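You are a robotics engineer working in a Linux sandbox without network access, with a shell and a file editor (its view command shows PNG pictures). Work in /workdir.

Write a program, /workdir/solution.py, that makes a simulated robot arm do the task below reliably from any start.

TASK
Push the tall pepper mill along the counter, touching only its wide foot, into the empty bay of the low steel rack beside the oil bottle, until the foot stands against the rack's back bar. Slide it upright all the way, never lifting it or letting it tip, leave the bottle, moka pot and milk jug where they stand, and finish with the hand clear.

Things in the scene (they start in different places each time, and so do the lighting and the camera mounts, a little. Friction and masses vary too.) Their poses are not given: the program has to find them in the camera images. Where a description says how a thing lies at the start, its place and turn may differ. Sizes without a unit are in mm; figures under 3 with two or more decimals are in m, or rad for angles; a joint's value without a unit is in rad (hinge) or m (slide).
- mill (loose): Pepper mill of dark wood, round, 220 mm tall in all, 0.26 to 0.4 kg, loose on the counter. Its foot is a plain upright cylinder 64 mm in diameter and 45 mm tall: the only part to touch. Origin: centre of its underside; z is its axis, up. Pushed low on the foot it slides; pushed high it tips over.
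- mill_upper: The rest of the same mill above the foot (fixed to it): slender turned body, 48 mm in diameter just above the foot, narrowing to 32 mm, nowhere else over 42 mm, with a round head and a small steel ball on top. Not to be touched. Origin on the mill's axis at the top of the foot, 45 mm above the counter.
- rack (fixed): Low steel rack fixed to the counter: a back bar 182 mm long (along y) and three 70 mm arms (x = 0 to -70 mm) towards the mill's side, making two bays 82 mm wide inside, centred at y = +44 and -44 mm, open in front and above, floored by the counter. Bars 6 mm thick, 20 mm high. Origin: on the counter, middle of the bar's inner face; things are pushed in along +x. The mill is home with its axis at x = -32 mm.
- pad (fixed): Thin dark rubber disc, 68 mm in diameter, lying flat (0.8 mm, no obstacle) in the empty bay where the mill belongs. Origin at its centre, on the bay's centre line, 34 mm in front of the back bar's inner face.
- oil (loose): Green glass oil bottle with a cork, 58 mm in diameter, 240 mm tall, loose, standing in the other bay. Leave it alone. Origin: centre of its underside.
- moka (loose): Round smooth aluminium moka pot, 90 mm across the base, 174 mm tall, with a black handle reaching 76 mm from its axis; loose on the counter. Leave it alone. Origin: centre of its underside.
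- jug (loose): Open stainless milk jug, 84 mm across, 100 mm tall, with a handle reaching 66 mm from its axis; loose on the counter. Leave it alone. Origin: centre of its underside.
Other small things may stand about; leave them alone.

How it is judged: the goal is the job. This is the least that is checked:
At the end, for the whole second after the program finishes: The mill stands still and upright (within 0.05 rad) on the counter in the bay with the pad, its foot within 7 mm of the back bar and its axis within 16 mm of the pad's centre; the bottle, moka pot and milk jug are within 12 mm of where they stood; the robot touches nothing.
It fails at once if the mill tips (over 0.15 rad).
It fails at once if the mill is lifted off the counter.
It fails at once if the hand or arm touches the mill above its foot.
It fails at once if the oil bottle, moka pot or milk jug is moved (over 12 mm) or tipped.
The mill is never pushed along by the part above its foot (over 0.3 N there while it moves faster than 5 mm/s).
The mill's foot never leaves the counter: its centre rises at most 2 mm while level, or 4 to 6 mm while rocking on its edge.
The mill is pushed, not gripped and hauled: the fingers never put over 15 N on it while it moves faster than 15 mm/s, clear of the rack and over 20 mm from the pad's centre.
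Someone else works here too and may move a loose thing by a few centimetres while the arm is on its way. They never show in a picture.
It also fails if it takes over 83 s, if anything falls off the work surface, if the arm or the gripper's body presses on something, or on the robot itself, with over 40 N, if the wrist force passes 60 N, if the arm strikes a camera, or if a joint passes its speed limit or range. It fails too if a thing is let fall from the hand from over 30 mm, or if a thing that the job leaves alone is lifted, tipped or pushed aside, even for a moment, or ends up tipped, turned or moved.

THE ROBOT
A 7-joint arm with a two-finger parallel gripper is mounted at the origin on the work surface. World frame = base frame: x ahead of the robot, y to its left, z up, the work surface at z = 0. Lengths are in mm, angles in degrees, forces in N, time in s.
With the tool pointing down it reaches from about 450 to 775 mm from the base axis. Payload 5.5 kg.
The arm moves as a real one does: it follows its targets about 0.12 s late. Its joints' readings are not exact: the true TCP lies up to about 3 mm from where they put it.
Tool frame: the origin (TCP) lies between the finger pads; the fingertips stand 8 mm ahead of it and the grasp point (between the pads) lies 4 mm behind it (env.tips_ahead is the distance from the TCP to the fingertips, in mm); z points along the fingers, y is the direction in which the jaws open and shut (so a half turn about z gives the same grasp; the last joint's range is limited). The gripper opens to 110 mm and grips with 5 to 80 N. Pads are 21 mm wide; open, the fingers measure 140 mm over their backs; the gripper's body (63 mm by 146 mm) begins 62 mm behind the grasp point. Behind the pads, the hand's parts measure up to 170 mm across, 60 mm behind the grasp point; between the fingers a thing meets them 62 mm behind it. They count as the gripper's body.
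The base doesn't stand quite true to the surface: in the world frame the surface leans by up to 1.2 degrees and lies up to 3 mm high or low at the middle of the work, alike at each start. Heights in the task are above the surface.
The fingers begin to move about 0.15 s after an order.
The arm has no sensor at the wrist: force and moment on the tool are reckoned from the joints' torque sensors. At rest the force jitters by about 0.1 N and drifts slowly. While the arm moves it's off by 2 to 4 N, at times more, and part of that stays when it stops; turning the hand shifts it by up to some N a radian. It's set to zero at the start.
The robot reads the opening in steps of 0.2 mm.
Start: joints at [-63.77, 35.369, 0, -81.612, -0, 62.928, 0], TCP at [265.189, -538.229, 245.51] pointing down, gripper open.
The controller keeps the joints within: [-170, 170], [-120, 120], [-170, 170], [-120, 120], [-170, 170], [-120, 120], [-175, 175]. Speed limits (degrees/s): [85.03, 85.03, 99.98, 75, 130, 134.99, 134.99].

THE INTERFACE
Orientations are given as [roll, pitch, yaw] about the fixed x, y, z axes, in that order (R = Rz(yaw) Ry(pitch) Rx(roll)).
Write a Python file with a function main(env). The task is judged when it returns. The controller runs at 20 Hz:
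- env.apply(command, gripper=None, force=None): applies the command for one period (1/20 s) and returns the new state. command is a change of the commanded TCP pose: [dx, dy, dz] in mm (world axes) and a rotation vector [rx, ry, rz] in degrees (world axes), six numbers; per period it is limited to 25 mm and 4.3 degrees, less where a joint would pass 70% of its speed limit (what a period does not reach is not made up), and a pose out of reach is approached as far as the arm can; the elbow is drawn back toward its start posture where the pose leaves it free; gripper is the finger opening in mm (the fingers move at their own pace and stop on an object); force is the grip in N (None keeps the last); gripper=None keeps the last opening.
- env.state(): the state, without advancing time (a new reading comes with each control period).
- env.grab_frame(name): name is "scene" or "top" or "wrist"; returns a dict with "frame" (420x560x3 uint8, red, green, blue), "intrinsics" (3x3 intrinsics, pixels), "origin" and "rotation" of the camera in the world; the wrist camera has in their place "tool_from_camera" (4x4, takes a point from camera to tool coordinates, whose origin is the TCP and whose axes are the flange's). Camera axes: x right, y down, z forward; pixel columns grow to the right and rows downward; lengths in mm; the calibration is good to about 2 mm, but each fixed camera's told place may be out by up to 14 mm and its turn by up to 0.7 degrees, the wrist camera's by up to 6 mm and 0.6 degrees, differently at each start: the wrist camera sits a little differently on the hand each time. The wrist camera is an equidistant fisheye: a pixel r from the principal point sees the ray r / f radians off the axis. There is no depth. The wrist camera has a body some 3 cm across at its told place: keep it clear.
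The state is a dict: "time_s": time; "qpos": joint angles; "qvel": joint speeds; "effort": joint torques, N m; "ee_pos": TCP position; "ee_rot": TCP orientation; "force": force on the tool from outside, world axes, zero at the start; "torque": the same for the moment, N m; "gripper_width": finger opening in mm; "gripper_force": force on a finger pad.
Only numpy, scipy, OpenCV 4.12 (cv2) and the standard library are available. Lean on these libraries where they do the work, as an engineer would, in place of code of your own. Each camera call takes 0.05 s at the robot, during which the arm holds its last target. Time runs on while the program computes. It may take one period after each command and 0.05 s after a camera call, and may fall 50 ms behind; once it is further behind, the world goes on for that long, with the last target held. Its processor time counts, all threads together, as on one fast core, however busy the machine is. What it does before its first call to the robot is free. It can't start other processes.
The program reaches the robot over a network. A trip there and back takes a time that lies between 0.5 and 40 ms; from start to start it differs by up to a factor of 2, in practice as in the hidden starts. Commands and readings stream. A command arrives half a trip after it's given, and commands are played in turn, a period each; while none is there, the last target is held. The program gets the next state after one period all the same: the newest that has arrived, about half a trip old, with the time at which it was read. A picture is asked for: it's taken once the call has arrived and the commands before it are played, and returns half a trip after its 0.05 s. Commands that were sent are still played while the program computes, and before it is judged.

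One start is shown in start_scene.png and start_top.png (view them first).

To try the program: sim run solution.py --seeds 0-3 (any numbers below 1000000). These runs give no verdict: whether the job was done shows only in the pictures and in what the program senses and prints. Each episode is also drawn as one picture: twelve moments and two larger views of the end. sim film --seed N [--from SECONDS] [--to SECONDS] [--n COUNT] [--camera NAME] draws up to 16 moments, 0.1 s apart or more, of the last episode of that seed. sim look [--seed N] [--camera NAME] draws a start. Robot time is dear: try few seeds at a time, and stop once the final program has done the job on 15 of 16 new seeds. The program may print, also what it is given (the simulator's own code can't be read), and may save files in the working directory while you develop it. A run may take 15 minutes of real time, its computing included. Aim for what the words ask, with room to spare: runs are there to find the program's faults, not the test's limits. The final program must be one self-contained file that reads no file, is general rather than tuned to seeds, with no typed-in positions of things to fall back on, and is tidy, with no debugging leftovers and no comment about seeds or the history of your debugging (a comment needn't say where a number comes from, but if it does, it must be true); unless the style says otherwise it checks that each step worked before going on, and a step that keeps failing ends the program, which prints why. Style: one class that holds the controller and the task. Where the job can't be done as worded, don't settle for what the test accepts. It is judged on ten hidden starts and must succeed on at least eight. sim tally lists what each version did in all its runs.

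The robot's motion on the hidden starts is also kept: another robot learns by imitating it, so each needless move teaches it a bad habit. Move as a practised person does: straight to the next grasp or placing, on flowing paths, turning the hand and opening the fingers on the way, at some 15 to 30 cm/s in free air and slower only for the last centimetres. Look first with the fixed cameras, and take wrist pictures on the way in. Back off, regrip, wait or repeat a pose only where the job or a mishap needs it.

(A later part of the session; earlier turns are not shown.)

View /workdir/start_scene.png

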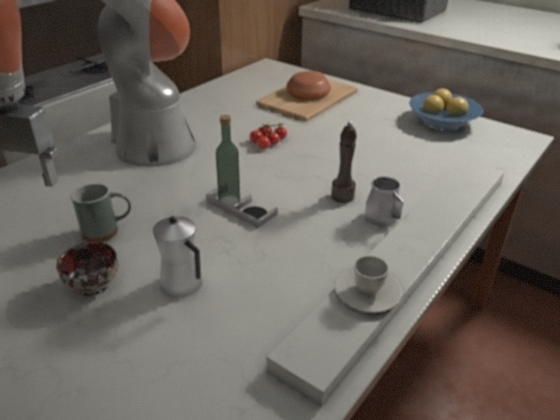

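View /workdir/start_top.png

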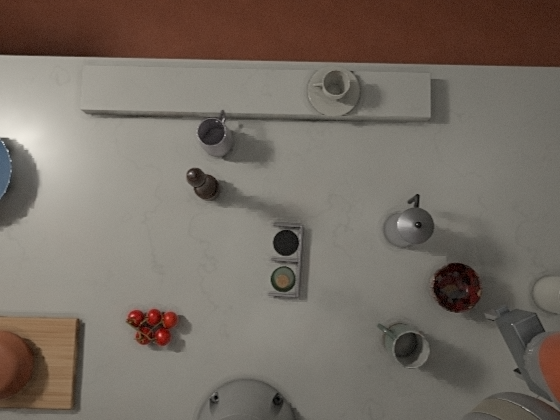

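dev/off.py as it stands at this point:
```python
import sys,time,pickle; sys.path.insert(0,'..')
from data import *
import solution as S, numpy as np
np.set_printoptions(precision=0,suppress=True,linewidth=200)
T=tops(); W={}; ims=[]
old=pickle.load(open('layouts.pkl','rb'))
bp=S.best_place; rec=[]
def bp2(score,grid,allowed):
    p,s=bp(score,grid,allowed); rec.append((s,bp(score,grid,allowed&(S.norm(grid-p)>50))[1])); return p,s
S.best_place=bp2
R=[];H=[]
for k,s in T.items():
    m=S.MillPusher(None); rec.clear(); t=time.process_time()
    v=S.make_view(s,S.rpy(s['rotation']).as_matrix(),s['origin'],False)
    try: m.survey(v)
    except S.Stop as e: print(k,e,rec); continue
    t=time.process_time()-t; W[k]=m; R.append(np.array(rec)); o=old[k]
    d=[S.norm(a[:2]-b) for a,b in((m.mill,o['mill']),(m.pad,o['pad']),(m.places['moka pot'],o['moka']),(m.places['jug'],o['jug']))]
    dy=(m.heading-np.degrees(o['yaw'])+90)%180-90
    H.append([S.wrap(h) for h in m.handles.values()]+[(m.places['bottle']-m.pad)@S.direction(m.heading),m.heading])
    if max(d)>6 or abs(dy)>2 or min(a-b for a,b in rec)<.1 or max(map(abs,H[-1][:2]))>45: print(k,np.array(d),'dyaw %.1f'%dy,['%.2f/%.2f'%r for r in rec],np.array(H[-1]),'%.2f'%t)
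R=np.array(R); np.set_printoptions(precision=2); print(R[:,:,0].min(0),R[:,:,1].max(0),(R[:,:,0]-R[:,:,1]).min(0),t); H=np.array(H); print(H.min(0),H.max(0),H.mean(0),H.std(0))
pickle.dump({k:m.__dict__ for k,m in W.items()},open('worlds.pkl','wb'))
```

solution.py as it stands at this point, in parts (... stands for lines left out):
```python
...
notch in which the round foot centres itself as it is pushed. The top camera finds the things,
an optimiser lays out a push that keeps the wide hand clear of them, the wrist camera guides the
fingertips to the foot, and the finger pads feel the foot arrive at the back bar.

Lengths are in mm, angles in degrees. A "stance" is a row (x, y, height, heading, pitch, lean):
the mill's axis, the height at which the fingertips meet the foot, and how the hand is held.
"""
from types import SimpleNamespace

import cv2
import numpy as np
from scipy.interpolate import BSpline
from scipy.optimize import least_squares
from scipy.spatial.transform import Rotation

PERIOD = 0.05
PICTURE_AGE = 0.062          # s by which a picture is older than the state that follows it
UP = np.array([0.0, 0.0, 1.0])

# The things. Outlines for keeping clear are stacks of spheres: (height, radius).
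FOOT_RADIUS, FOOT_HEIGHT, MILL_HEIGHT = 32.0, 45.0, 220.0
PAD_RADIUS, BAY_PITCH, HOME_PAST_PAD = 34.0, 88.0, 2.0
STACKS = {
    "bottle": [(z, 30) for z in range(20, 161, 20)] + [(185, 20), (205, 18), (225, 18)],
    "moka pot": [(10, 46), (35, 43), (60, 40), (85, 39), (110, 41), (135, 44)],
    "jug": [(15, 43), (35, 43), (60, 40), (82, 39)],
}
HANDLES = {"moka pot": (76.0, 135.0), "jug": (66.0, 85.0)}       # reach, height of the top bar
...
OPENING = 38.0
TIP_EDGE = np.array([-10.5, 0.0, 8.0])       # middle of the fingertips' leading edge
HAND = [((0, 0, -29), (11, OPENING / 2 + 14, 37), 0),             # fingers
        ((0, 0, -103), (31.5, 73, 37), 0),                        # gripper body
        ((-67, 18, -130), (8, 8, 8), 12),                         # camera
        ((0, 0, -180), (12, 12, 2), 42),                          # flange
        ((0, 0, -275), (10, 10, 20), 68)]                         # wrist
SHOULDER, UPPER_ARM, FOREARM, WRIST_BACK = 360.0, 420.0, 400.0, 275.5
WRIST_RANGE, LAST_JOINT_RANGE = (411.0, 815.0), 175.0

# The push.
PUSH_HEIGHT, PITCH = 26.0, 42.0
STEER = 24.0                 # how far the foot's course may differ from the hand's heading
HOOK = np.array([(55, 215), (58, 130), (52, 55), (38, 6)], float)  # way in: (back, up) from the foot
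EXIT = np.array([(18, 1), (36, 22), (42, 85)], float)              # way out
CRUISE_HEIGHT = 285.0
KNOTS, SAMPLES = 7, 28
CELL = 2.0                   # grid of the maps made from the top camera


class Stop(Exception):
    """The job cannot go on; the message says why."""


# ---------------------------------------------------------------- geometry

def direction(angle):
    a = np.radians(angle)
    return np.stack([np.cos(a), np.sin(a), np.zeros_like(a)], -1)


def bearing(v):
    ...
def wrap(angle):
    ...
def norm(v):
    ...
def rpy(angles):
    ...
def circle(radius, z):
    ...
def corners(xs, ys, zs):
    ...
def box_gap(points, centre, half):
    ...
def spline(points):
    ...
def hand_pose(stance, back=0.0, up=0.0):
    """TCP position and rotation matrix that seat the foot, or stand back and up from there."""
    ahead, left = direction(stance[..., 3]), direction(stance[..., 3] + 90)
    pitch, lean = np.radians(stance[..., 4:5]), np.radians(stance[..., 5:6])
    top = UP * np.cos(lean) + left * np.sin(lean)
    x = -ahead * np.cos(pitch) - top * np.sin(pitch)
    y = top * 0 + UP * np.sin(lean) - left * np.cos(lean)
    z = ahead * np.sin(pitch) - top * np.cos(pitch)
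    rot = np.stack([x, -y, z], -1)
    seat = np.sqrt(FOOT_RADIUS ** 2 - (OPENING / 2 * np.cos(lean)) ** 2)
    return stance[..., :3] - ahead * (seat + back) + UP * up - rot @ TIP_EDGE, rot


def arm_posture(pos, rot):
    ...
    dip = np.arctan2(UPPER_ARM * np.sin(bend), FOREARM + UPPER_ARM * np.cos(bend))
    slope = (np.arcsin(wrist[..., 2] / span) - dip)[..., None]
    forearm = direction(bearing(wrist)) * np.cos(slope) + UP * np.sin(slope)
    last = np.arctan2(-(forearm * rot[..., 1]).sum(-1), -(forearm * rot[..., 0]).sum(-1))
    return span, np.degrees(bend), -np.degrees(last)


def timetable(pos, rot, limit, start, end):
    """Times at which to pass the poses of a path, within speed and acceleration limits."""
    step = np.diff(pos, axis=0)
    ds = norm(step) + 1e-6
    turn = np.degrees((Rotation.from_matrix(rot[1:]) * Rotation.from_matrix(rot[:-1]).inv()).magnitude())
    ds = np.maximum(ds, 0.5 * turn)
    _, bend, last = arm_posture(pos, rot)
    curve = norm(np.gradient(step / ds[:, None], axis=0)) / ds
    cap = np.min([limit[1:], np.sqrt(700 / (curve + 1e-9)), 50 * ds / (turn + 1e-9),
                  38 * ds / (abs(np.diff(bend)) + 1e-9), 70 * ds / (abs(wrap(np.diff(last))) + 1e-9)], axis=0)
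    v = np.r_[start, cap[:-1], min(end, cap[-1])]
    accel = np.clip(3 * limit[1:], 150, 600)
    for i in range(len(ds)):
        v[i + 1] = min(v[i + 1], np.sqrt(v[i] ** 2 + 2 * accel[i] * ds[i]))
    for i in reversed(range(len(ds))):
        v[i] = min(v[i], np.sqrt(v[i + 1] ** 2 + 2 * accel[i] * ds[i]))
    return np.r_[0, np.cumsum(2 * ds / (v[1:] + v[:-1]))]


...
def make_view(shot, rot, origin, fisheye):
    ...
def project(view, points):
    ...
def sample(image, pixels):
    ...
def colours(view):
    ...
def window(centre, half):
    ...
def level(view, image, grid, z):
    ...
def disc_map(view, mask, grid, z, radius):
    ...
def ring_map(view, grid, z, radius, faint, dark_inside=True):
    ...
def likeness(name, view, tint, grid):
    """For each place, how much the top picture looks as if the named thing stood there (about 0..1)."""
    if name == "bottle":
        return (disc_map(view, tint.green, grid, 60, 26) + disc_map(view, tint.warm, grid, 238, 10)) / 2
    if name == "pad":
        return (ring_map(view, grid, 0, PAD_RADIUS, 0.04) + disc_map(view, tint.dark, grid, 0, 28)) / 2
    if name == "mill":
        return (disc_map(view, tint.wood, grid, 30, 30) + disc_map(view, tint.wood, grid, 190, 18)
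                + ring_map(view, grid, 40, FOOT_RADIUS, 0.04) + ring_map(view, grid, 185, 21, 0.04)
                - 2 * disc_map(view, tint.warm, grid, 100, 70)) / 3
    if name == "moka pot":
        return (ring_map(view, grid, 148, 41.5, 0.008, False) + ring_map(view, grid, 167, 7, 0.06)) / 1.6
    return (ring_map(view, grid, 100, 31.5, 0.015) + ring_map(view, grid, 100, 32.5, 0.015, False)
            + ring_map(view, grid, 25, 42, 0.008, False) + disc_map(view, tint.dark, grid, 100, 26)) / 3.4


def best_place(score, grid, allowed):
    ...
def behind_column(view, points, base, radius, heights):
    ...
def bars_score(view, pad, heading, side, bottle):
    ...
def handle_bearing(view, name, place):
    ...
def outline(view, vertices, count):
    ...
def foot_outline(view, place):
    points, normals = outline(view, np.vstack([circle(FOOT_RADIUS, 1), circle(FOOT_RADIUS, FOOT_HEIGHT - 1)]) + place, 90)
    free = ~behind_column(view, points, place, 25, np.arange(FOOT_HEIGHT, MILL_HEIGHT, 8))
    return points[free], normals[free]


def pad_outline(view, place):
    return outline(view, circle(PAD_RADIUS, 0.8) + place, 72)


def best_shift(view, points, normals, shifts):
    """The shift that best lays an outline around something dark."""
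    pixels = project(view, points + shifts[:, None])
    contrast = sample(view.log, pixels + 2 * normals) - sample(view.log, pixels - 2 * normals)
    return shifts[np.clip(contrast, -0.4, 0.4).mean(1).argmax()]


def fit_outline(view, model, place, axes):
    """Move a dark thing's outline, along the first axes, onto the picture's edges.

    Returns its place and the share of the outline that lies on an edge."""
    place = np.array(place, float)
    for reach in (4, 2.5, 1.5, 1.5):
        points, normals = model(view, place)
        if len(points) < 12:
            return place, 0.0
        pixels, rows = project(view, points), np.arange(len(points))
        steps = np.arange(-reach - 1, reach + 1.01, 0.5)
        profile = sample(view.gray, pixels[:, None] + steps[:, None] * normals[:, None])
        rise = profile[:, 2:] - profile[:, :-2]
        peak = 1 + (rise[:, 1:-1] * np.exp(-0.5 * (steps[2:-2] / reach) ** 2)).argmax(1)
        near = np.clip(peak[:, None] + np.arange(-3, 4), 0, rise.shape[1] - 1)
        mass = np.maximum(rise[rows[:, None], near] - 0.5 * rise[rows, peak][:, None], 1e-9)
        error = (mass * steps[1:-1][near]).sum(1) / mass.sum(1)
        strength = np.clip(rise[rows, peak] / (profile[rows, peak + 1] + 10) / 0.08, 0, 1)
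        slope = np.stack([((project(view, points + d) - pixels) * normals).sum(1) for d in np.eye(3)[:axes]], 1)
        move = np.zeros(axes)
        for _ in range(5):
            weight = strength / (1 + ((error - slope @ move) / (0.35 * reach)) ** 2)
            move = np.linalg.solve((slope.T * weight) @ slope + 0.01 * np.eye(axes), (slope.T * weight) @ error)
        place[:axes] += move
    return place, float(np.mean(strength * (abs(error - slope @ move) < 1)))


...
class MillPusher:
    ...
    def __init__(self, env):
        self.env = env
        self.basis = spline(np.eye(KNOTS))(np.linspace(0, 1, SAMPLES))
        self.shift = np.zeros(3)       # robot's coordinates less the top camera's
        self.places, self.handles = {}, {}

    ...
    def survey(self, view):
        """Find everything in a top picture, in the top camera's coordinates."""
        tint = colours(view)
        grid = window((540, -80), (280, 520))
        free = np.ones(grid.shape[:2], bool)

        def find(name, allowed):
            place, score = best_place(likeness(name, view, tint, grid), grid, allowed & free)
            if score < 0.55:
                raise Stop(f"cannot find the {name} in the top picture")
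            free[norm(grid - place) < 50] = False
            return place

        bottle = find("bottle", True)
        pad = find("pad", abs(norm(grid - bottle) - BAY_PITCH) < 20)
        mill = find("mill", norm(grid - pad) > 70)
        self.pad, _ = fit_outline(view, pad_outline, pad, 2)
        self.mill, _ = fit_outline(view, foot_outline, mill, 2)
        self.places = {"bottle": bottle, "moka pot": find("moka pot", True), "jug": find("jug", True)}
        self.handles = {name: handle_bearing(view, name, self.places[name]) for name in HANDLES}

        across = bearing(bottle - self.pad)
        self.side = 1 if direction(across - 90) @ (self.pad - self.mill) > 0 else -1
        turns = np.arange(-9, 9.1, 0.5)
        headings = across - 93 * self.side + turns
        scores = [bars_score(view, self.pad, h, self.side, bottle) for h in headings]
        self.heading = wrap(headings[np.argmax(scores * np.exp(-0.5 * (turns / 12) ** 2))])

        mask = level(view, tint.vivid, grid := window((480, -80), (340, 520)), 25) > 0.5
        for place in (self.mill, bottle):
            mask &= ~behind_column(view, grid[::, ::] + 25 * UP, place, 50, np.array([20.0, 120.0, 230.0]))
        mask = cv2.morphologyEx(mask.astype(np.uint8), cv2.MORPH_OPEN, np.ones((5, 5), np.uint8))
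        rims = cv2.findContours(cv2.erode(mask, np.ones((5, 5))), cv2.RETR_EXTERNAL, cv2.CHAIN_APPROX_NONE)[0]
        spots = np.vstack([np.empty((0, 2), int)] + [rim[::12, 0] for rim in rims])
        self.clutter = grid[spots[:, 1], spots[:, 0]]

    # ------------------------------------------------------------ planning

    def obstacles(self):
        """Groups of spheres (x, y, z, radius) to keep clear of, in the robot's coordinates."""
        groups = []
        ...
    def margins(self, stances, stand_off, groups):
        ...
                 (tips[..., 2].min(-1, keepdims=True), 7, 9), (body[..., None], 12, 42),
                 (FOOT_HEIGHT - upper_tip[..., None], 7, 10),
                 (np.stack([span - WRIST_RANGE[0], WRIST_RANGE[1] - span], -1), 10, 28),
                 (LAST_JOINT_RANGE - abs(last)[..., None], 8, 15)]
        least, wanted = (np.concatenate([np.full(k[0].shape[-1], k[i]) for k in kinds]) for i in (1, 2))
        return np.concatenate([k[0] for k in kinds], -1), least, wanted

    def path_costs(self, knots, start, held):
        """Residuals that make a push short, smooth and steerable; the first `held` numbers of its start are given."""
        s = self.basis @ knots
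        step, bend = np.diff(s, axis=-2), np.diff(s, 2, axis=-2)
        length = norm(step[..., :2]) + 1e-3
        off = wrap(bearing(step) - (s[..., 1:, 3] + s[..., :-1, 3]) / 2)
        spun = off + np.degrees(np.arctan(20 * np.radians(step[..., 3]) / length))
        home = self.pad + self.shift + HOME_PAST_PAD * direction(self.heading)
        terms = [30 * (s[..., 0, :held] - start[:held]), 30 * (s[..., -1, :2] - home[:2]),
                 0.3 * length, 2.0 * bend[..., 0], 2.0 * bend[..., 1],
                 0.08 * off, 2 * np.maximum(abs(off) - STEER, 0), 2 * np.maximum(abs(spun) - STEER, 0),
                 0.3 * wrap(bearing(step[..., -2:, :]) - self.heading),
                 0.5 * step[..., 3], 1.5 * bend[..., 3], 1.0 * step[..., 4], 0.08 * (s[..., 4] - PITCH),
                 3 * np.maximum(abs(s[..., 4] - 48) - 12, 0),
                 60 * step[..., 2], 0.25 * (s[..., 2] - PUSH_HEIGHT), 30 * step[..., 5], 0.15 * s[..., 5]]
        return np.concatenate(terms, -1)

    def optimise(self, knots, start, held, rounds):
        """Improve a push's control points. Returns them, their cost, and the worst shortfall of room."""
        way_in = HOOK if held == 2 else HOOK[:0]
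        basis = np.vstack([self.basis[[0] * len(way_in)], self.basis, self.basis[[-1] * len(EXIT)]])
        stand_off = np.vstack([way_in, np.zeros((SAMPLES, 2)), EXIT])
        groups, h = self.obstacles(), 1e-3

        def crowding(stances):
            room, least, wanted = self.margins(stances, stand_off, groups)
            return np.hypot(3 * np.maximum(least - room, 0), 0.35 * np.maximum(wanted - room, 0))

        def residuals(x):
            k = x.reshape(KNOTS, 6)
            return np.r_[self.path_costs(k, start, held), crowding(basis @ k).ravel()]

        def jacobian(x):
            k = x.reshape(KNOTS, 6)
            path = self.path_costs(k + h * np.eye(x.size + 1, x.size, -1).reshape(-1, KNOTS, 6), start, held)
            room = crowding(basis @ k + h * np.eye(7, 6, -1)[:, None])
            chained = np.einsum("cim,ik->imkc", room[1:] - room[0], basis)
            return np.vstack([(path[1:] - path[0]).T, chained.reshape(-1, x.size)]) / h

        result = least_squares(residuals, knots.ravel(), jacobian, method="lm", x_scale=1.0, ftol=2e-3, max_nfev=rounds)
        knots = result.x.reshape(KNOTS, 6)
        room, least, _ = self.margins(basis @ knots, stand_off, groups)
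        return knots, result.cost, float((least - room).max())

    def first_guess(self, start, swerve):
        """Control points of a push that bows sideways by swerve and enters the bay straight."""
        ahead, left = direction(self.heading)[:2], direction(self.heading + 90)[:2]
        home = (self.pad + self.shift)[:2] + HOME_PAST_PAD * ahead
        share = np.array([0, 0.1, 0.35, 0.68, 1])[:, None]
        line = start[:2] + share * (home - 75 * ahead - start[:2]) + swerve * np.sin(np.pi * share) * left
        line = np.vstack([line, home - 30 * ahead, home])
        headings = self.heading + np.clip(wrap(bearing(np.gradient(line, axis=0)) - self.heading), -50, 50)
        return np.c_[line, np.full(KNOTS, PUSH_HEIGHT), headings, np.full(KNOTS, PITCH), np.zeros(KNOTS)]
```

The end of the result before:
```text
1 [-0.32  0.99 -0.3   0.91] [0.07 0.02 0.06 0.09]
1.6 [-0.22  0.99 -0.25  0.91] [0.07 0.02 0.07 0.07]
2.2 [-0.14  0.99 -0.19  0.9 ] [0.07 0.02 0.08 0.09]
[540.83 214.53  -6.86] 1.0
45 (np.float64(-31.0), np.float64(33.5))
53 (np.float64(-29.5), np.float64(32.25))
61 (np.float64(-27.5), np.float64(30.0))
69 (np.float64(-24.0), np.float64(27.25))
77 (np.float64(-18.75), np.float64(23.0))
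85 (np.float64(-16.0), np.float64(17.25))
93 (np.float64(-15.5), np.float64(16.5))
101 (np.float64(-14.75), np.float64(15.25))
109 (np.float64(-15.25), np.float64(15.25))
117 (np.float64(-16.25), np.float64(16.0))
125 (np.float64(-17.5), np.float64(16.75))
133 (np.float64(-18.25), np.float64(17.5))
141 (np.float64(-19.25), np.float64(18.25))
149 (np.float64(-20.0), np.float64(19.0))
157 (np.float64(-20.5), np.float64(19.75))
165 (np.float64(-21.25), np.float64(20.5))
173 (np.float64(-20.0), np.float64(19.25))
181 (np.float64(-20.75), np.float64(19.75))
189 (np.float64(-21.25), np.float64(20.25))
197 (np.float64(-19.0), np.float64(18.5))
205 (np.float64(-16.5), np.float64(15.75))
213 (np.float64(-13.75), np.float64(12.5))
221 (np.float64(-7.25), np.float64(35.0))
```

```bash
cd /workdir; python3 - <<'E'
s=open('solution.py').read()
def rep(a,b):
    global s
    assert s.count(a)==1,a
    s=s.replace(a,b)
rep('''FOOT_RADIUS, FOOT_HEIGHT, MILL_HEIGHT = 32.0, 45.0, 220.0
''','''FOOT_RADIUS, FOOT_HEIGHT = 32.0, 45.0
MILL_HEIGHTS = np.arange(45.0, 221.0, 7.0)
MILL_RADII = np.interp(MILL_HEIGHTS, (45, 65, 100, 160, 185, 205, 220), (24, 19, 16, 21, 21, 14, 7))
''')
rep("25, np.arange(FOOT_HEIGHT, MILL_HEIGHT, 8))","MILL_RADII + 3, MILL_HEIGHTS)")
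rep("tint.wood, grid, 190, 18)","tint.wood, grid, 175, 18)")
rep("ring_map(view, grid, 185, 21, 0.04)","ring_map(view, grid, 168, 21, 0.04)")
rep(".sum(1) / mass.sum(1)\n",".sum(1) / mass.sum(1) + EDGE_BIAS\n")
rep("UP = np.array(","EDGE_BIAS = 0.25             # pixels by which blur makes dark things look smaller\nUP = np.array(")
rep('''    y = top * 0 + UP * np.sin(lean) - left * np.cos(lean)
''','''    y = left * np.cos(lean) - UP * np.sin(lean)
''')
rep("[x, -y, z]","[x, y, z]")
rep('''class Stop(Exception):
    """The job cannot go on; the message says why."""


''','')
s=s.replace("raise Stop(","raise RuntimeError(")
rep('''def best_shift(''','''def finger_pads_outline(view, offset, opening):
    pads = [outline(view, corners((-10.4, 10.4), side * (opening / 2 + np.array([0, 2.9])), (-18.5, 8)) + offset, 40)
            for side in (1, -1)]
    return tuple(np.vstack(part) for part in zip(*pads))


def best_shift(''')
rep('''        mask = level(view, tint.vivid, grid := window((480, -80), (340, 520)), 25) > 0.5
        for place in (self.mill, bottle):
            mask &= ~behind_column(view, grid[::, ::] + 25 * UP, place, 50, np.array([20.0, 120.0, 230.0]))
        mask = cv2.morphologyEx(mask.astype(np.uint8), cv2.MORPH_OPEN, np.ones((5, 5), np.uint8))
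        rims = cv2.findContours(cv2.erode(mask, np.ones((5, 5))), cv2.RETR_EXTERNAL, cv2.CHAIN_APPROX_NONE)[0]
        spots = np.vstack([np.empty((0, 2), int)] + [rim[::12, 0] for rim in rims])
        self.clutter = grid[spots[:, 1], spots[:, 0]]
''','''        self.clutter = self.find_clutter(view, tint)

    def find_clutter(self, view, tint):
        """Points just inside the rims of other, coloured things on the counter."""
        grid = window((480, -80), (340, 520))
        mask = cv2.erode((level(view, tint.vivid, grid, 25) > 0.5).astype(np.uint8), np.ones((7, 7), np.uint8))
        rims, _ = cv2.findContours(mask, cv2.RETR_EXTERNAL, cv2.CHAIN_APPROX_NONE)
        cells = np.vstack([np.empty((0, 2), int)] + [rim[::12, 0] for rim in rims])
        spots = grid[cells[:, 1], cells[:, 0]]
        for known in (self.mill, *self.places.values()):
            spots = spots[~behind_column(view, spots + 25 * UP, known, 50, np.arange(0, 241, 40.0))]
        return spots

    def recheck(self, view):
        """Update the loose things from a new top picture; whatever the arm hides stays as it was."""
        for name in HANDLES:
            grid = window(self.places[name][:2], 112)
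            place, score = best_place(likeness(name, view, colours(view, grid), grid), grid, norm(grid - self.places[name]) < 60)
            if score > 0.76 and norm(place - self.places[name]) > 5:
                self.places[name] = place
                self.handles[name] = handle_bearing(view, name, place)

    def mill_from_above(self, view, near, reach):
        """The mill's place in a top picture, or None if it is not plainly seen."""
        grid = window(near[:2], reach + 72)
        place, score = best_place(likeness("mill", view, colours(view, grid), grid), grid, norm(grid - near) < reach)
        place, share = fit_outline(view, foot_outline, place, 2)
        return place if score > 0.5 and share > 0.6 else None

    def calibrate_wrist_camera(self):
        """Find where the wrist camera really sits from how it sees the finger pads."""
        shot = self.env.grab_frame("wrist")
        self.mount = np.array(shot["tool_from_camera"])
        view = make_view(shot, self.mount[:3, :3], self.mount[:3, 3], True)
        model = partial(finger_pads_outline, opening=self.state["gripper_width"])
        shifts = corners(*[np.arange(-7.5, 7.6, 1.5)] * 3)
        offset, share = fit_outline(view, model, best_shift(view, *model(view, np.zeros(3)), shifts), 3)
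        if share > 0.5:
            self.mount[:3, 3] -= offset
        else:
            print("The finger pads are not plainly seen; using the wrist camera's told place.")

    def look_top(self):
        shot = self.env.grab_frame("top")
        self.note(self.env.state())
        return make_view(shot, rpy(shot["rotation"]).as_matrix(), shot["origin"], False)

    def look_wrist(self):
        shot = self.env.grab_frame("wrist")
        self.note(self.env.state())
        pos, rot = self.pose_in_picture()
        return make_view(shot, rot @ self.mount[:3, :3], pos + rot @ self.mount[:3, 3], True)

    def pose_in_picture(self):
        """The measured TCP pose at the moment of the picture just taken."""
        times = [s["time_s"] for s in self.history]
        when = np.clip(times[-1] - PICTURE_AGE, times[0], times[-1])
        pos = interp1d(times, [s["ee_pos"] for s in self.history], axis=0)(when)
        return pos, Slerp(times, rpy([s["ee_rot"] for s in self.history]))(when).as_matrix()

    def foot_from_wrist(self, view, near, reach):
        """The middle of the foot's underside in a wrist picture, or None if it is not plainly seen."""
        points, normals = foot_outline(view, near)
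        if len(points) < 20:
            return None
        steps = np.arange(-reach, reach + 1, 3.0)
        shifts = corners(steps, steps, [0])
        wood = sample(colours(view).wood, project(view, near + shifts[:, None] + circle(18, FOOT_HEIGHT)[::4])).mean(1)
        start = near + best_shift(view, points, normals, shifts[wood >= 0.8 * wood.max()])
        place, share = fit_outline(view, foot_outline, start, 3 if norm(view.origin - near) < 300 else 2)
        return place if share > 0.5 and wood.max() > 0.3 and abs(place[2]) < 15 else None
''')
s=s.replace("colours(view, grid)","tint").replace("def recheck(self, view):","def recheck(self, view, tint):").replace("def mill_from_above(self, view, near, reach):","def mill_from_above(self, view, tint, near, reach):")
rep("def path_costs(self, knots, start, held):","def path_costs(self, knots, start, hold):")
rep("the first `held` numbers of its start are given.","hold ties the hand to its start.")
rep('''        off = wrap(bearing(step) - (s[..., 1:, 3] + s[..., :-1, 3]) / 2)
        spun = off + np.degrees(np.arctan(20 * np.radians(step[..., 3]) / length))
''','''        off, spun = steering(s)
''')
rep("30 * (s[..., 0, :held] - start[:held])","np.r_[30, 30, [hold] * 4] * (s[..., 0, :] - start)")
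rep('''def timetable(''','''def steering(stances):
    """Angle between the foot's course and the hand's heading; the same with the drag of spinning the mill."""
    step = np.diff(stances, axis=-2)
    off = wrap(bearing(step) - (stances[..., 1:, 3] + stances[..., :-1, 3]) / 2)
    return off, off + np.degrees(np.arctan2(20 * np.radians(step[..., 3]), norm(step[..., :2])))


def timetable(''')
rep('''    def optimise(self, knots, start, held, rounds):
        """Improve a push's control points. Returns them, their cost, and the worst shortfall of room."""
        way_in = HOOK if held == 2 else HOOK[:0]
        basis = np.vstack([self.basis[[0] * len(way_in)], self.basis, self.basis[[-1] * len(EXIT)]])
        stand_off = np.vstack([way_in, np.zeros((SAMPLES, 2)), EXIT])
        groups, h = self.obstacles(), 1e-3
''','''    def optimise(self, knots, hold, rounds):
        """Improve a push's control points. Returns them, their cost, and whether the push is safe."""
        basis = np.vstack([self.basis[[0] * len(HOOK)], self.basis, self.basis[[-1] * len(EXIT)]])
        stand_off = np.vstack([HOOK, np.zeros((SAMPLES, 2)), EXIT])
        start, groups, h = np.r_[self.foot[:2], knots[0, 2:]], self.obstacles(), 1e-3
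''')
s=s.replace("start, held)","start, hold)")
rep('''        return knots, result.cost, float((least - room).max())
''','''        return knots, result.cost, (room > SAFE_SHARE * least).all() and np.abs(steering(self.basis @ knots)).max() < STEER + 6
''')
rep("KNOTS, SAMPLES = 7, 28","SAFE_SHARE = 0.45            # of the least room asked for, below which a push is refused\nKNOTS, SAMPLES = 7, 28")
rep("def first_guess(self, start, swerve):","def first_guess(self, swerve):")
rep("line = start[:2] + share * (home - 75 * ahead - start[:2])","line = self.foot[:2] + share * (home - 75 * ahead - self.foot[:2])")
rep("from types import SimpleNamespace","from collections import deque\nfrom functools import partial\nfrom types import SimpleNamespace")
rep("import BSpline","import BSpline, interp1d")
rep("import Rotation","import Rotation, Slerp")
rep('''        self.places, self.handles = {}, {}
''','''        self.history = deque(maxlen=5)
''')
s+='''
    def plan(self):
        """Lay out the push: the direct one if it has room, else the best of some detours."""
        tries = []
        for swerve in (0, -70, 70):
            tries.append(self.optimise(self.first_guess(swerve), 0, 40))
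            if tries[-1][2] and tries[-1][1] < 1500:
                break
        self.knots, _, safe = min(tries, key=lambda t: (not t[2], t[1]))
        if not safe:
            raise RuntimeError("the hand has no room to push the mill into the bay without touching something")
'''
open('solution.py','w').write(s)
E
cd dev; sed -i 's/S.Stop/RuntimeError/; s/m=S.MillPusher(None)/m=S.MillPusher(None)/' off.py; python3 off.py | tail -8
cat > pl.py <<'E'
import sys,time,pickle; sys.path.insert(0,'..')
import solution as S, numpy as np, cv2
from multiprocessing import Pool
np.set_printoptions(precision=0,suppress=True,linewidth=220)
W=pickle.load(open('worlds.pkl','rb'))
def draw(m,k):
    im=np.full((340,480,3),255,np.uint8); f=.6
    px=lambda p:(int(240-(p[1]-m.pad[1]-180)*f),int(170-(p[0]-590)*f))
    s=m.basis@m.knots; pos,rot=S.hand_pose(s)
    for g in m.obstacles():
        for q in g: cv2.circle(im,px(q),int(q[3]*f),(0,0,200),1)
    a,l=S.direction(m.heading),S.direction(m.heading+90)*m.side
    for y in(-44,44,132): cv2.line(im,px(m.pad-36*a+y*l),px(m.pad+40*a+y*l),(0,0,0),3)
    for i in range(0,len(s),3):
        cv2.circle(im,px(s[i]),int(32*f),(30,80,140),1)
        for c,h,r in S.HAND[:2]:
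            P=pos[i]+(np.array(c)+S.corners(*[(-x,x) for x in h]))@rot[i].T
            cv2.polylines(im,[cv2.convexHull(np.array([px(p) for p in P]))],True,(200,120,0),1)
    cv2.putText(im,str(k),(5,20),0,.7,(0,0,0),2); return im
def one(k):
    m=S.MillPusher(None); m.__dict__.update({a:b for a,b in W[k].items() if a!='basis'}); m.foot=m.mill.copy(); t=time.process_time(); ok=True
    try: m.plan()
    except RuntimeError: ok=False
    t=time.process_time()-t; s=m.basis@m.knots; g=m.obstacles(); n=len(g)
    room,least,_=m.margins(s,np.zeros((len(s),2)),g); r=room.min(0)
    c=m.optimise(m.knots,0,1)[1]
    line='%3d %s t%.2f cost%5.0f hand%4.0f foot%4.0f mouth%3.0f fing%3.0f'%(k,'ok ' if ok else 'BAD',t,c,r[:n].min(),r[n:2*n].min(),r[2*n:2*n+3].min(),r[2*n+3:-6].min())+' rest %s'%r[-6:]+' steer%3.0f'%np.abs(S.steering(s)).max()+' h%3.0f lean%3.0f pitch%3.0f-%2.0f psi%4.0f..%3.0f'%(s[0,2],s[0,5],s[:,4].min(),s[:,4].max(),s[0,3]-m.heading,s[-1,3]-m.heading)
    return k,ok,c,line,draw(m,k),t
if __name__=='__main__':
    R=Pool(4).map(one,list(W)); R.sort(key=lambda r:-r[2])
    for r in R[:32]+R[32::12]: print(r[3])
    print('bad',sum(not r[1] for r in R),len(R),'median t',np.median([r[5] for r in R]))
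    I=[r[4] for r in R[:16]+R[30::26][:4]]; cv2.imwrite('o.png',np.vstack([np.hstack(I[r*4:r*4+4]) for r in range(5)]))
E
OMP_NUM_THREADS=1 python3 pl.py
```

View /workdir/dev/o.png

```text
122 [8. 1. 0. 0.] dyaw 1.0 ['0.97/0.50', '0.97/0.36', '0.84/0.48', '0.94/0.63', '0.97/0.58'] [  4.  -8.  -4. -94.] 0.30
130 [11.  1.  0.  0.] dyaw -0.9 ['0.93/0.50', '0.97/0.38', '0.86/0.52', '0.89/0.62', '0.96/0.63'] [-16.  -8.  -7. -94.] 0.36
132 [8. 0. 0. 0.] dyaw 0.4 ['0.92/0.50', '0.99/0.43', '0.87/0.46', '0.95/0.60', '1.01/0.60'] [ 12.  16.  -5. -79.] 0.32
134 [9. 1. 0. 0.] dyaw 0.1 ['0.88/0.50', '0.96/0.48', '0.82/0.55', '0.90/0.59', '1.00/0.61'] [-12.  -8.  -4. -83.] 0.31
135 [7. 0. 0. 0.] dyaw 0.4 ['0.90/0.52', '0.98/0.52', '0.90/0.40', '0.97/0.60', '0.98/0.69'] [ -8.   8.  -3. -78.] 0.31
138 [7. 1. 0. 0.] dyaw -0.1 ['0.77/0.50', '0.97/0.48', '0.89/0.47', '0.86/0.70', '1.01/0.65'] [  0. -24.  -2. -79.] 0.30
[0.72 0.91 0.62 0.78 0.88] [0.62 0.85 0.7  0.73 0.73] [0.2  0.13 0.17 0.11 0.23] 0.3154418149999998
[ -40.    -68.     -9.97 -102.94] [ 40.    68.     1.42 -77.33] [ -4.3    1.82  -4.61 -89.8 ] [18.79 23.78  2.45  6.88]
 79 BAD t0.35 cost 3881 hand  -2 foot  14 mouth  0 fing 10 rest [  9.  37.   7.   9. 118.  -2.] steer 26 h 32 lean-19 pitch 33-39 psi   8..  4
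101 ok  t0.31 cost 1925 hand   4 foot  35 mouth  3 fing  3 rest [  8.  37.   7. 133. 117.   7.] steer 25 h 31 lean-20 pitch 28-37 psi -21..  0
 69 BAD t0.33 cost 1565 hand   2 foot  19 mouth  4 fing -1 rest [ 6. 14. 15. 88. 52.  8.] steer 26 h 28 lean -6 pitch 43-65 psi -16.. 29
 10 ok  t0.12 cost  995 hand   6 foot  25 mouth  5 fing  5 rest [ 10.  42.   8.  94. 166.   8.] steer 25 h 32 lean-15 pitch 31-39 psi  27..  3
 23 BAD t0.31 cost  969 hand   5 foot  21 mouth  5 fing  0 rest [  7.  17.  10. 143. 120.  11.] steer 24 h 31 lean-10 pitch 43-61 psi  21.. 27
 46 BAD t0.21 cost  894 hand   4 foot  26 mouth  6 fing  2 rest [  7.  26.   9. 100. 166.   7.] steer 24 h 30 lean-15 pitch 36-50 psi   5.. 17
 55 ok  t0.19 cost  785 hand   8 foot  16 mouth  5 fing  9 rest [ 18.  56.   9. 131.  48.   7.] steer 26 h 34 lean -6 pitch 35-40 psi   2.. -2
  2 BAD t0.28 cost  776 hand   7 foot  26 mouth  4 fing -2 rest [  8.  22.  14.  28. 205.  20.] steer 25 h 29 lean  5 pitch 44-61 psi  48.. 26
 59 ok  t0.05 cost  628 hand  21 foot  27 mouth  6 fing  5 rest [11. 49. 19. 30. 31.  9.] steer 25 h 26 lean -1 pitch 36-45 psi  17.. -7
 92 ok  t0.07 cost  582 hand  23 foot  25 mouth  6 fing  8 rest [  9.  44.  18. 153.  50.  28.] steer 18 h 26 lean -3 pitch 42-46 psi  12..  4
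 85 ok  t0.06 cost  524 hand  19 foot  28 mouth  6 fing  9 rest [ 10.  49.  17. 127.  53.  28.] steer 23 h 26 lean -6 pitch 36-39 psi  12.. -1
125 ok  t0.12 cost  510 hand   9 foot  25 mouth  5 fing  7 rest [  9.  43.  12.  95. 156.  13.] steer 24 h 29 lean-13 pitch 36-39 psi  31.. -2
108 ok  t0.03 cost  498 hand  26 foot  28 mouth  6 fing  9 rest [ 11.  48.  19. 133. 166.  26.] steer  3 h 26 lean  0 pitch 43-45 psi  18..  1
 68 ok  t0.53 cost  488 hand  23 foot  15 mouth  5 fing  9 rest [  8.  38.   8.  15. 187.  47.] steer 26 h 30 lean 21 pitch 36-36 psi  37..  9
 31 ok  t0.03 cost  485 hand  28 foot  24 mouth  9 fing 10 rest [ 12.  52.  19. 148.  73.  30.] steer  2 h 26 lean -0 pitch 42-42 psi  -1.. -0
115 ok  t0.03 cost  463 hand  26 foot  30 mouth  6 fing 10 rest [ 11.  48.  19.  94. 219.  22.] steer  3 h 26 lean  0 pitch 43-46 psi  18..  1
 78 ok  t0.05 cost  451 hand  24 foot  27 mouth  8 fing 10 rest [  9.  42.  17. 173.  45.  31.] steer 24 h 26 lean -4 pitch 38-46 psi   8..  0
112 ok  t0.11 cost  446 hand  25 foot  23 mouth  8 fing  9 rest [ 11.  50.  19. 100.  59.  23.] steer 15 h 26 lean -1 pitch 38-43 psi  10..  2
 52 ok  t0.03 cost  445 hand  26 foot  29 mouth  6 fing  8 rest [ 11.  47.  19. 158. 135.  27.] steer  4 h 26 lean  0 pitch 43-46 psi  25..  3
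 99 BAD t0.24 cost  433 hand   9 foot  24 mouth  6 fing  2 rest [ 22.  54.   7.  25. 226.   8.] steer 17 h 38 lean -0 pitch 36-50 psi -31..-16
122 ok  t0.03 cost  430 hand  25 foot  21 mouth  8 fing  9 rest [ 12.  53.  19. 108.  59.  27.] steer 13 h 26 lean -1 pitch 39-41 psi   5..  2
130 ok  t0.02 cost  427 hand  25 foot  23 mouth  9 fing 10 rest [ 11.  48.  19.  39. 111.  14.] steer  1 h 26 lean  1 pitch 43-45 psi   1..  1
134 ok  t0.06 cost  423 hand  21 foot  23 mouth  6 fing  6 rest [10. 42. 18. 41. 64. 13.] steer 13 h 26 lean  2 pitch 39-48 psi -15.. -7
114 ok  t0.04 cost  423 hand  27 foot  24 mouth  7 fing  9 rest [ 11.  50.  19. 161.  55.  33.] steer 11 h 26 lean -1 pitch 40-43 psi   0.. -1
 28 ok  t0.05 cost  413 hand  26 foot  27 mouth  9 fing  8 rest [ 11.  49.  18. 139.  56.  24.] steer 24 h 26 lean -2 pitch 37-43 psi  17.. -3
111 ok  t0.02 cost  413 hand  28 foot  25 mouth  9 fing 10 rest [ 12.  52.  19. 113. 121.  27.] steer  1 h 26 lean -0 pitch 42-43 psi  -4.. -0
104 ok  t0.05 cost  403 hand  23 foot  20 mouth  9 fing 10 rest [  9.  43.  16. 102.  53.  14.] steer 24 h 26 lean -7 pitch 36-43 psi  10..  2
 64 ok  t0.03 cost  403 hand  29 foot  22 mouth  6 fing  6 rest [ 12.  53.  19. 121. 176.  25.] steer  3 h 26 lean -0 pitch 42-42 psi  19..  6
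  4 ok  t0.05 cost  396 hand  15 foot  28 mouth  6 fing  6 rest [ 10.  46.  18. 147. 200.  24.] steer  8 h 26 lean -3 pitch 42-44 psi  27..  7
139 ok  t0.03 cost  393 hand  24 foot  30 mouth  6 fing  9 rest [ 11.  50.  19. 127. 156.  27.] steer  6 h 26 lean -1 pitch 41-44 psi  32..  2
 71 ok  t0.02 cost  389 hand  26 foot  24 mouth  8 fing 10 rest [11. 50. 19. 95. 88. 24.] steer  2 h 26 lean -0 pitch 42-44 psi -11.. -0
 81 ok  t0.03 cost  373 hand  24 foot  28 mouth  6 fing  9 rest [ 11.  50.  19. 146. 139.  30.] steer  3 h 26 lean -1 pitch 41-43 psi  21..  1
 98 ok  t0.06 cost  372 hand   9 foot  28 mouth  6 fing  5 rest [  8.  42.  13. 108. 186.  11.] steer 25 h 28 lean-14 pitch 36-38 psi  16.. -6
 21 ok  t0.03 cost  340 hand  33 foot  24 mouth  6 fing  5 rest [ 12.  53.  19. 133. 218.  26.] steer  8 h 26 lean -0 pitch 42-42 psi  32..  7
 42 ok  t0.07 cost  308 hand  26 foot  27 mouth  8 fing  8 rest [ 11.  50.  19. 158.  52.  30.] steer 24 h 26 lean -2 pitch 41-43 psi   1.. -3
119 ok  t0.03 cost  236 hand  34 foot  27 mouth  6 fing  6 rest [ 12.  53.  19.  87. 237.  22.] steer  7 h 26 lean -0 pitch 42-42 psi  27..  6
 33 ok  t0.03 cost  209 hand  27 foot  32 mouth  8 fing  8 rest [ 11.  52.  19. 181.  56.  31.] steer 14 h 26 lean -1 pitch 40-42 psi   2.. -3
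  6 ok  t0.03 cost  179 hand  24 foot  21 mouth  8 fing 10 rest [ 12.  53.  19. 103.  65.  22.] steer  6 h 26 lean -0 pitch 40-42 psi -13.. -1
  9 ok  t0.03 cost  144 hand  27 foot  24 mouth  8 fing  9 rest [ 12.  52.  19. 102. 193.  25.] steer  1 h 26 lean -0 pitch 42-43 psi  -0..  2
 40 ok  t0.02 cost  117 hand  26 foot  21 mouth  7 fing  7 rest [ 12.  53.  19. 124. 207.  27.] steer  2 h 26 lean -0 pitch 42-42 psi   5..  4
 73 ok  t0.03 cost   86 hand  23 foot  19 mouth  8 fing  9 rest [ 12.  52.  19.  42. 232.  16.] steer  5 h 26 lean  0 pitch 42-43 psi -17..  2
bad 6 132 median t 0.03112165950000012
```

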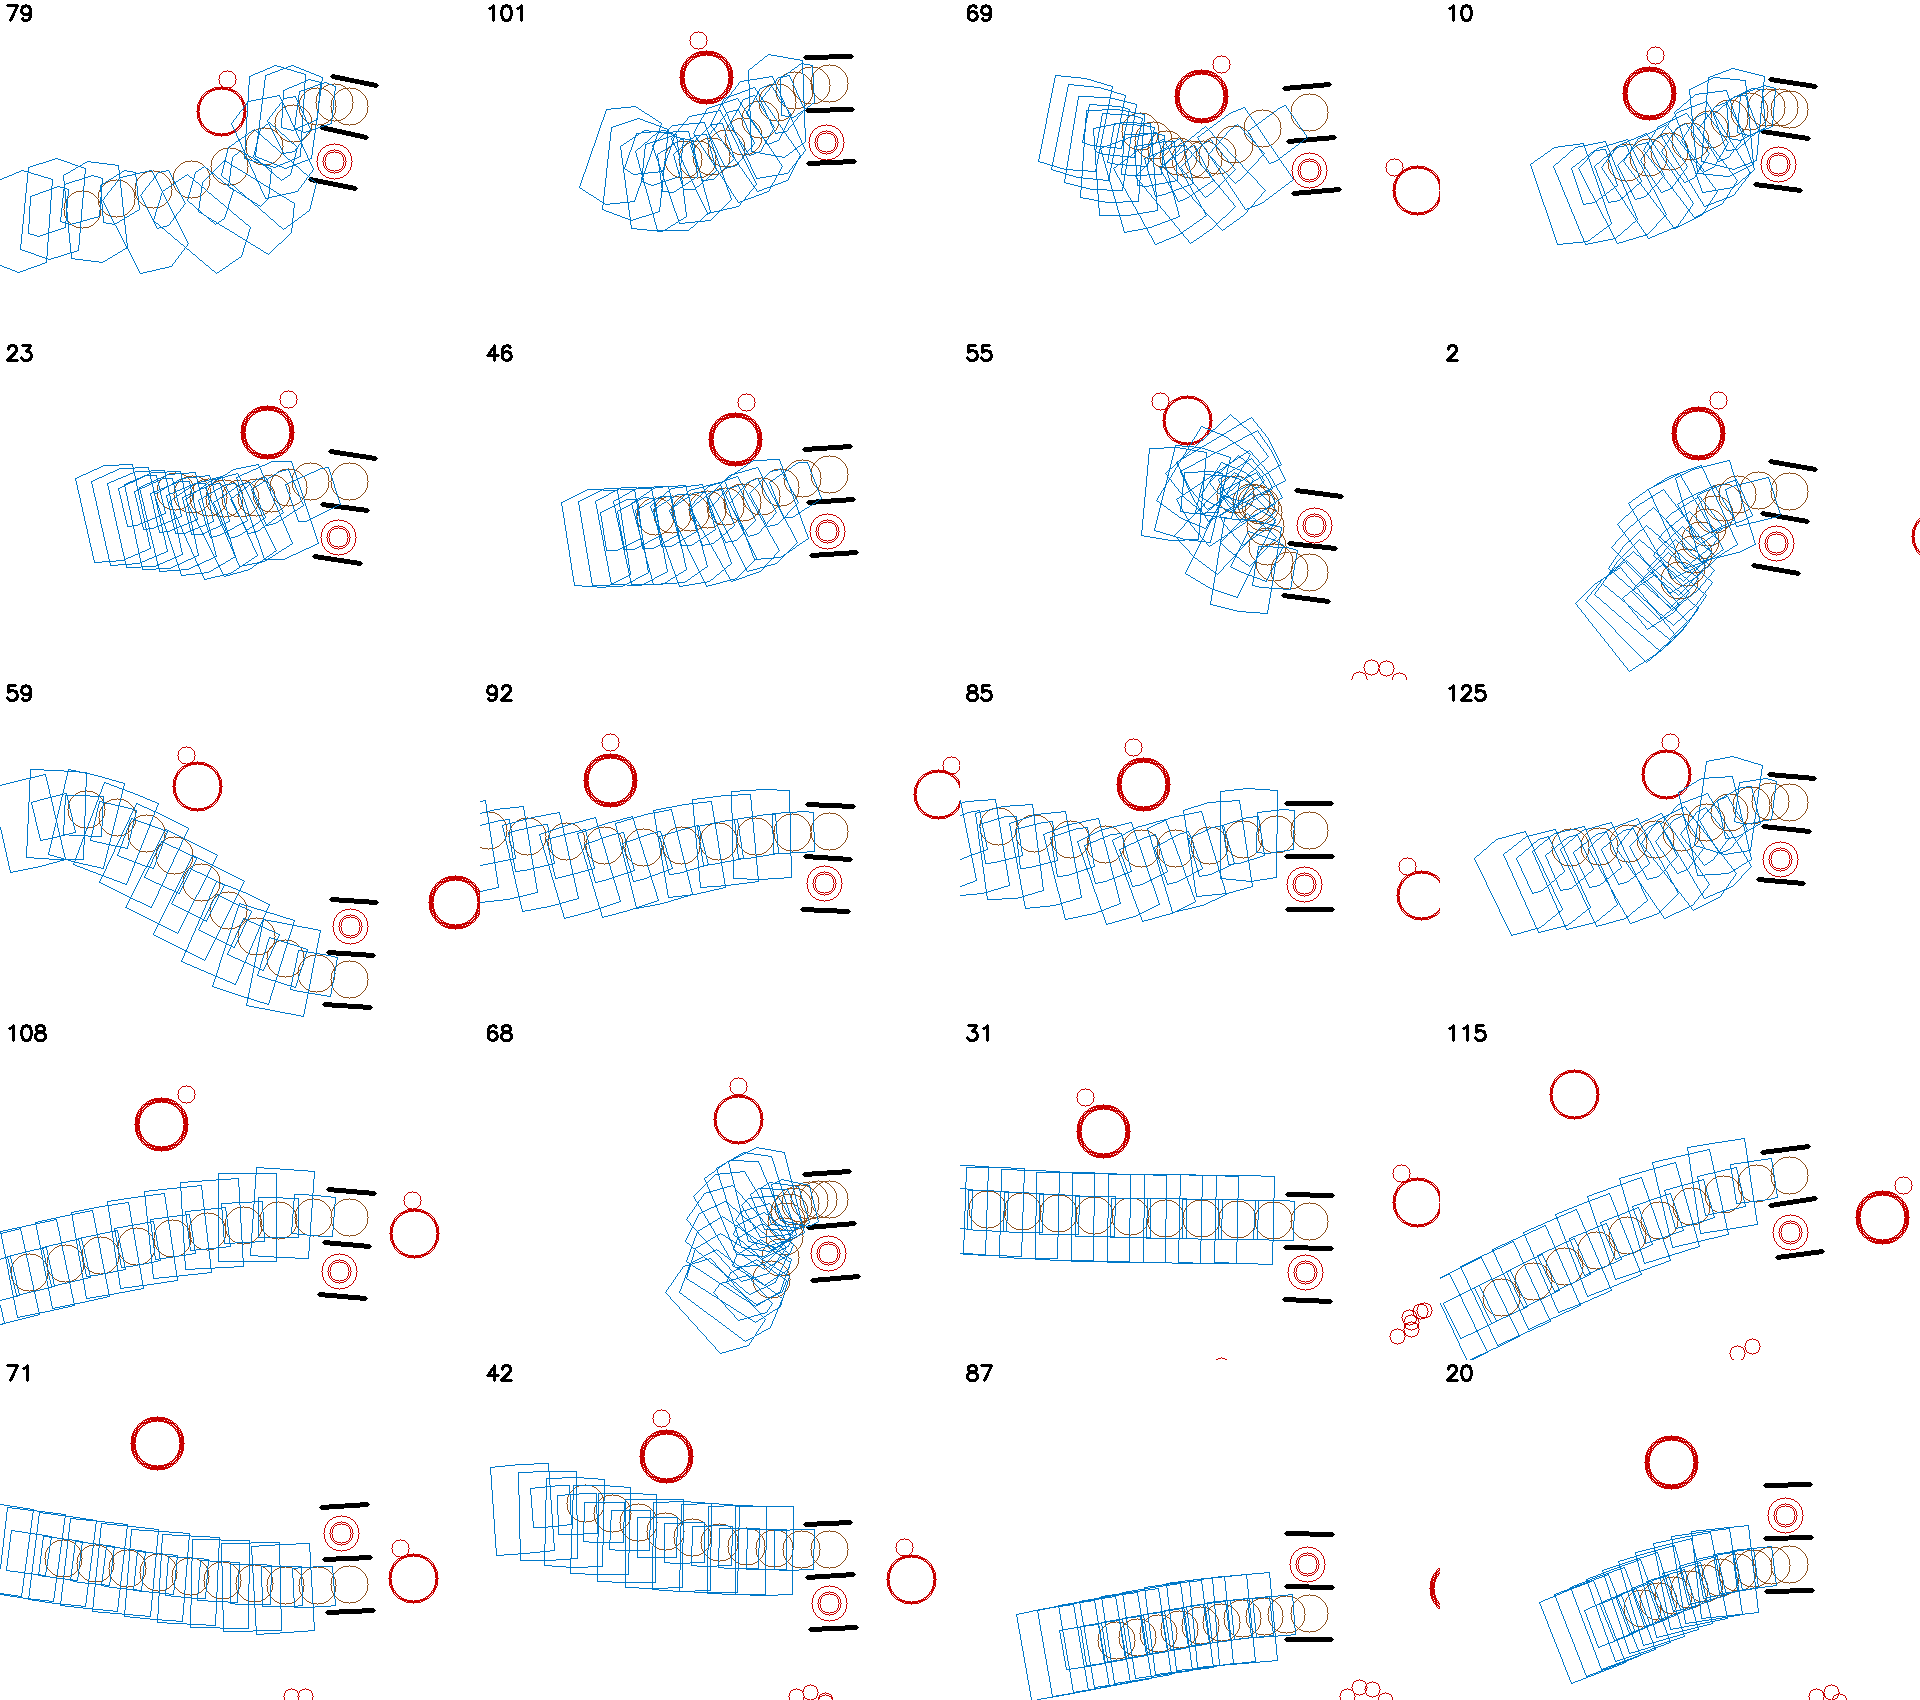

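```bash
cd /workdir/dev; cat > kin.py <<'E'
import sys,pickle; sys.path.insert(0,'..')
import solution as S, numpy as np
from scipy.spatial.transform import Rotation as Ro
AX=np.array([[0,0,1],[0,1,0],[0,0,1],[0,-1,0],[0,0,1],[0,1,0],[0,0,1.]]); D=[360,0,420,0,400,0,275.5]
Q0=np.radians([-63.77,35.369,0,-81.612,0,62.928,0])
def fk(q):
    R=np.eye(3);p=np.zeros(3);o=[];a=[]
    for i in range(7):
        o.append(p);a.append(R@AX[i]);R=R@Ro.from_rotvec(AX[i]*q[i]).as_matrix();p=p+R[:,2]*D[i]
    o=np.array(o);a=np.array(a)
    return p,R,np.vstack([np.cross(a,p-o).T/1000,a.T])
def step(q,P,Rt,k):
    for it in range(3):
        p,R,J=fk(q); e=np.r_[(P-p)/1000,Ro.from_matrix(Rt@R.T).as_rotvec()]; Ji=np.linalg.pinv(J)
        q=q+Ji@e+(k*(np.eye(7)-Ji@J)@(Q0-q) if it==0 else 0)
    return q
if __name__=='__main__':
    np.set_printoptions(precision=1,suppress=True,linewidth=200)
    log,pics=pickle.load(open('data/e1.pkl','rb'))
    for k in (0,.003,.006,.02):
        q=Q0.copy(); print(k)
        for i,(P,s) in enumerate(log):
            R=S.rpy(s['ee_rot']).as_matrix(); q=step(q,s['ee_pos'],R,k)
            if i in(45,75,120,195,270): print(np.degrees(q),s['qpos'],np.array(S.arm_posture(s['ee_pos'],R)))
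E
python3 kin.py
```

```text
0
[  9.4  27.4   7.  -87.7 -24.9  72.2 104.7] [ 11.6  27.3   3.9 -87.7 -23.5  71.8 103.6] [591.4  87.7 102.3]
[ 40.8  70.3   2.9 -31.  -30.5 110.7 136.9] [ 43.2  70.4  -6.4 -31.  -22.9 109.6 134.6] [790.3  31.  136.2]
[ 38.4  79.8   3.  -41.1 -30.2  92.6 144.7] [ 43.2  80.1 -10.7 -41.1 -17.5  90.6 140.2] [768.   41.1 143.7]
[ 30.4  67.    0.2 -70.5 -33.6  74.3 146.2] [ 39.3  68.1 -15.4 -70.5 -19.3  70.4 138.1] [669.9  70.5 146.1]
[ 21.2  60.2  -4.8 -88.2 -39.6  59.1 144.3] [ 31.4  62.1 -19.6 -88.2 -24.8  54.  134.6] [589.1  88.2 146.9]
0.003
[  9.2  27.4   7.2 -87.7 -25.   72.3 104.7] [ 11.6  27.3   3.9 -87.7 -23.5  71.8 103.6] [591.4  87.7 102.3]
[ 41.1  70.3   1.9 -31.  -29.7 110.6 136.7] [ 43.2  70.4  -6.4 -31.  -22.9 109.6 134.6] [790.3  31.  136.2]
[ 39.7  79.8  -0.6 -41.1 -26.9  92.  143.5] [ 43.2  80.1 -10.7 -41.1 -17.5  90.6 140.2] [768.   41.1 143.7]
[ 34.6  67.2  -7.2 -70.5 -27.   72.2 142.5] [ 39.3  68.1 -15.4 -70.5 -19.3  70.4 138.1] [669.9  70.5 146.1]
[ 28.3  61.3 -15.1 -88.2 -29.6  55.3 137.8] [ 31.4  62.1 -19.6 -88.2 -24.8  54.  134.6] [589.1  88.2 146.9]
0.006
[  9.1  27.4   7.3 -87.7 -25.1  72.3 104.8] [ 11.6  27.3   3.9 -87.7 -23.5  71.8 103.6] [591.4  87.7 102.3]
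[ 41.3  70.3   0.9 -31.  -28.9 110.4 136.4] [ 43.2  70.4  -6.4 -31.  -22.9 109.6 134.6] [790.3  31.  136.2]
[ 40.7  79.8  -3.6 -41.1 -24.1  91.5 142.6] [ 43.2  80.1 -10.7 -41.1 -17.5  90.6 140.2] [768.   41.1 143.7]
[ 37.5  67.7 -12.2 -70.5 -22.3  71.  139.8] [ 39.3  68.1 -15.4 -70.5 -19.3  70.4 138.1] [669.9  70.5 146.1]
[ 32.6  62.5 -21.4 -88.2 -22.8  53.5 133.3] [ 31.4  62.1 -19.6 -88.2 -24.8  54.  134.6] [589.1  88.2 146.9]
0.02
[  8.6  27.4   8.  -87.7 -25.4  72.4 105. ] [ 11.6  27.3   3.9 -87.7 -23.5  71.8 103.6] [591.4  87.7 102.3]
[ 42.4  70.3  -3.2 -31.  -25.5 109.9 135.4] [ 43.2  70.4  -6.4 -31.  -22.9 109.6 134.6] [790.3  31.  136.2]
[ 43.7  80.2 -12.2 -41.1 -16.1  90.4 139.7] [ 43.2  80.1 -10.7 -41.1 -17.5  90.6 140.2] [768.   41.1 143.7]
[ 42.5  69.  -21.2 -70.5 -13.6  69.5 134.7] [ 39.3  68.1 -15.4 -70.5 -19.3  70.4 138.1] [669.9  70.5 146.1]
[ 39.1  65.4 -31.3 -88.2 -11.   51.5 125. ] [ 31.4  62.1 -19.6 -88.2 -24.8  54.  134.6] [589.1  88.2 146.9]
```

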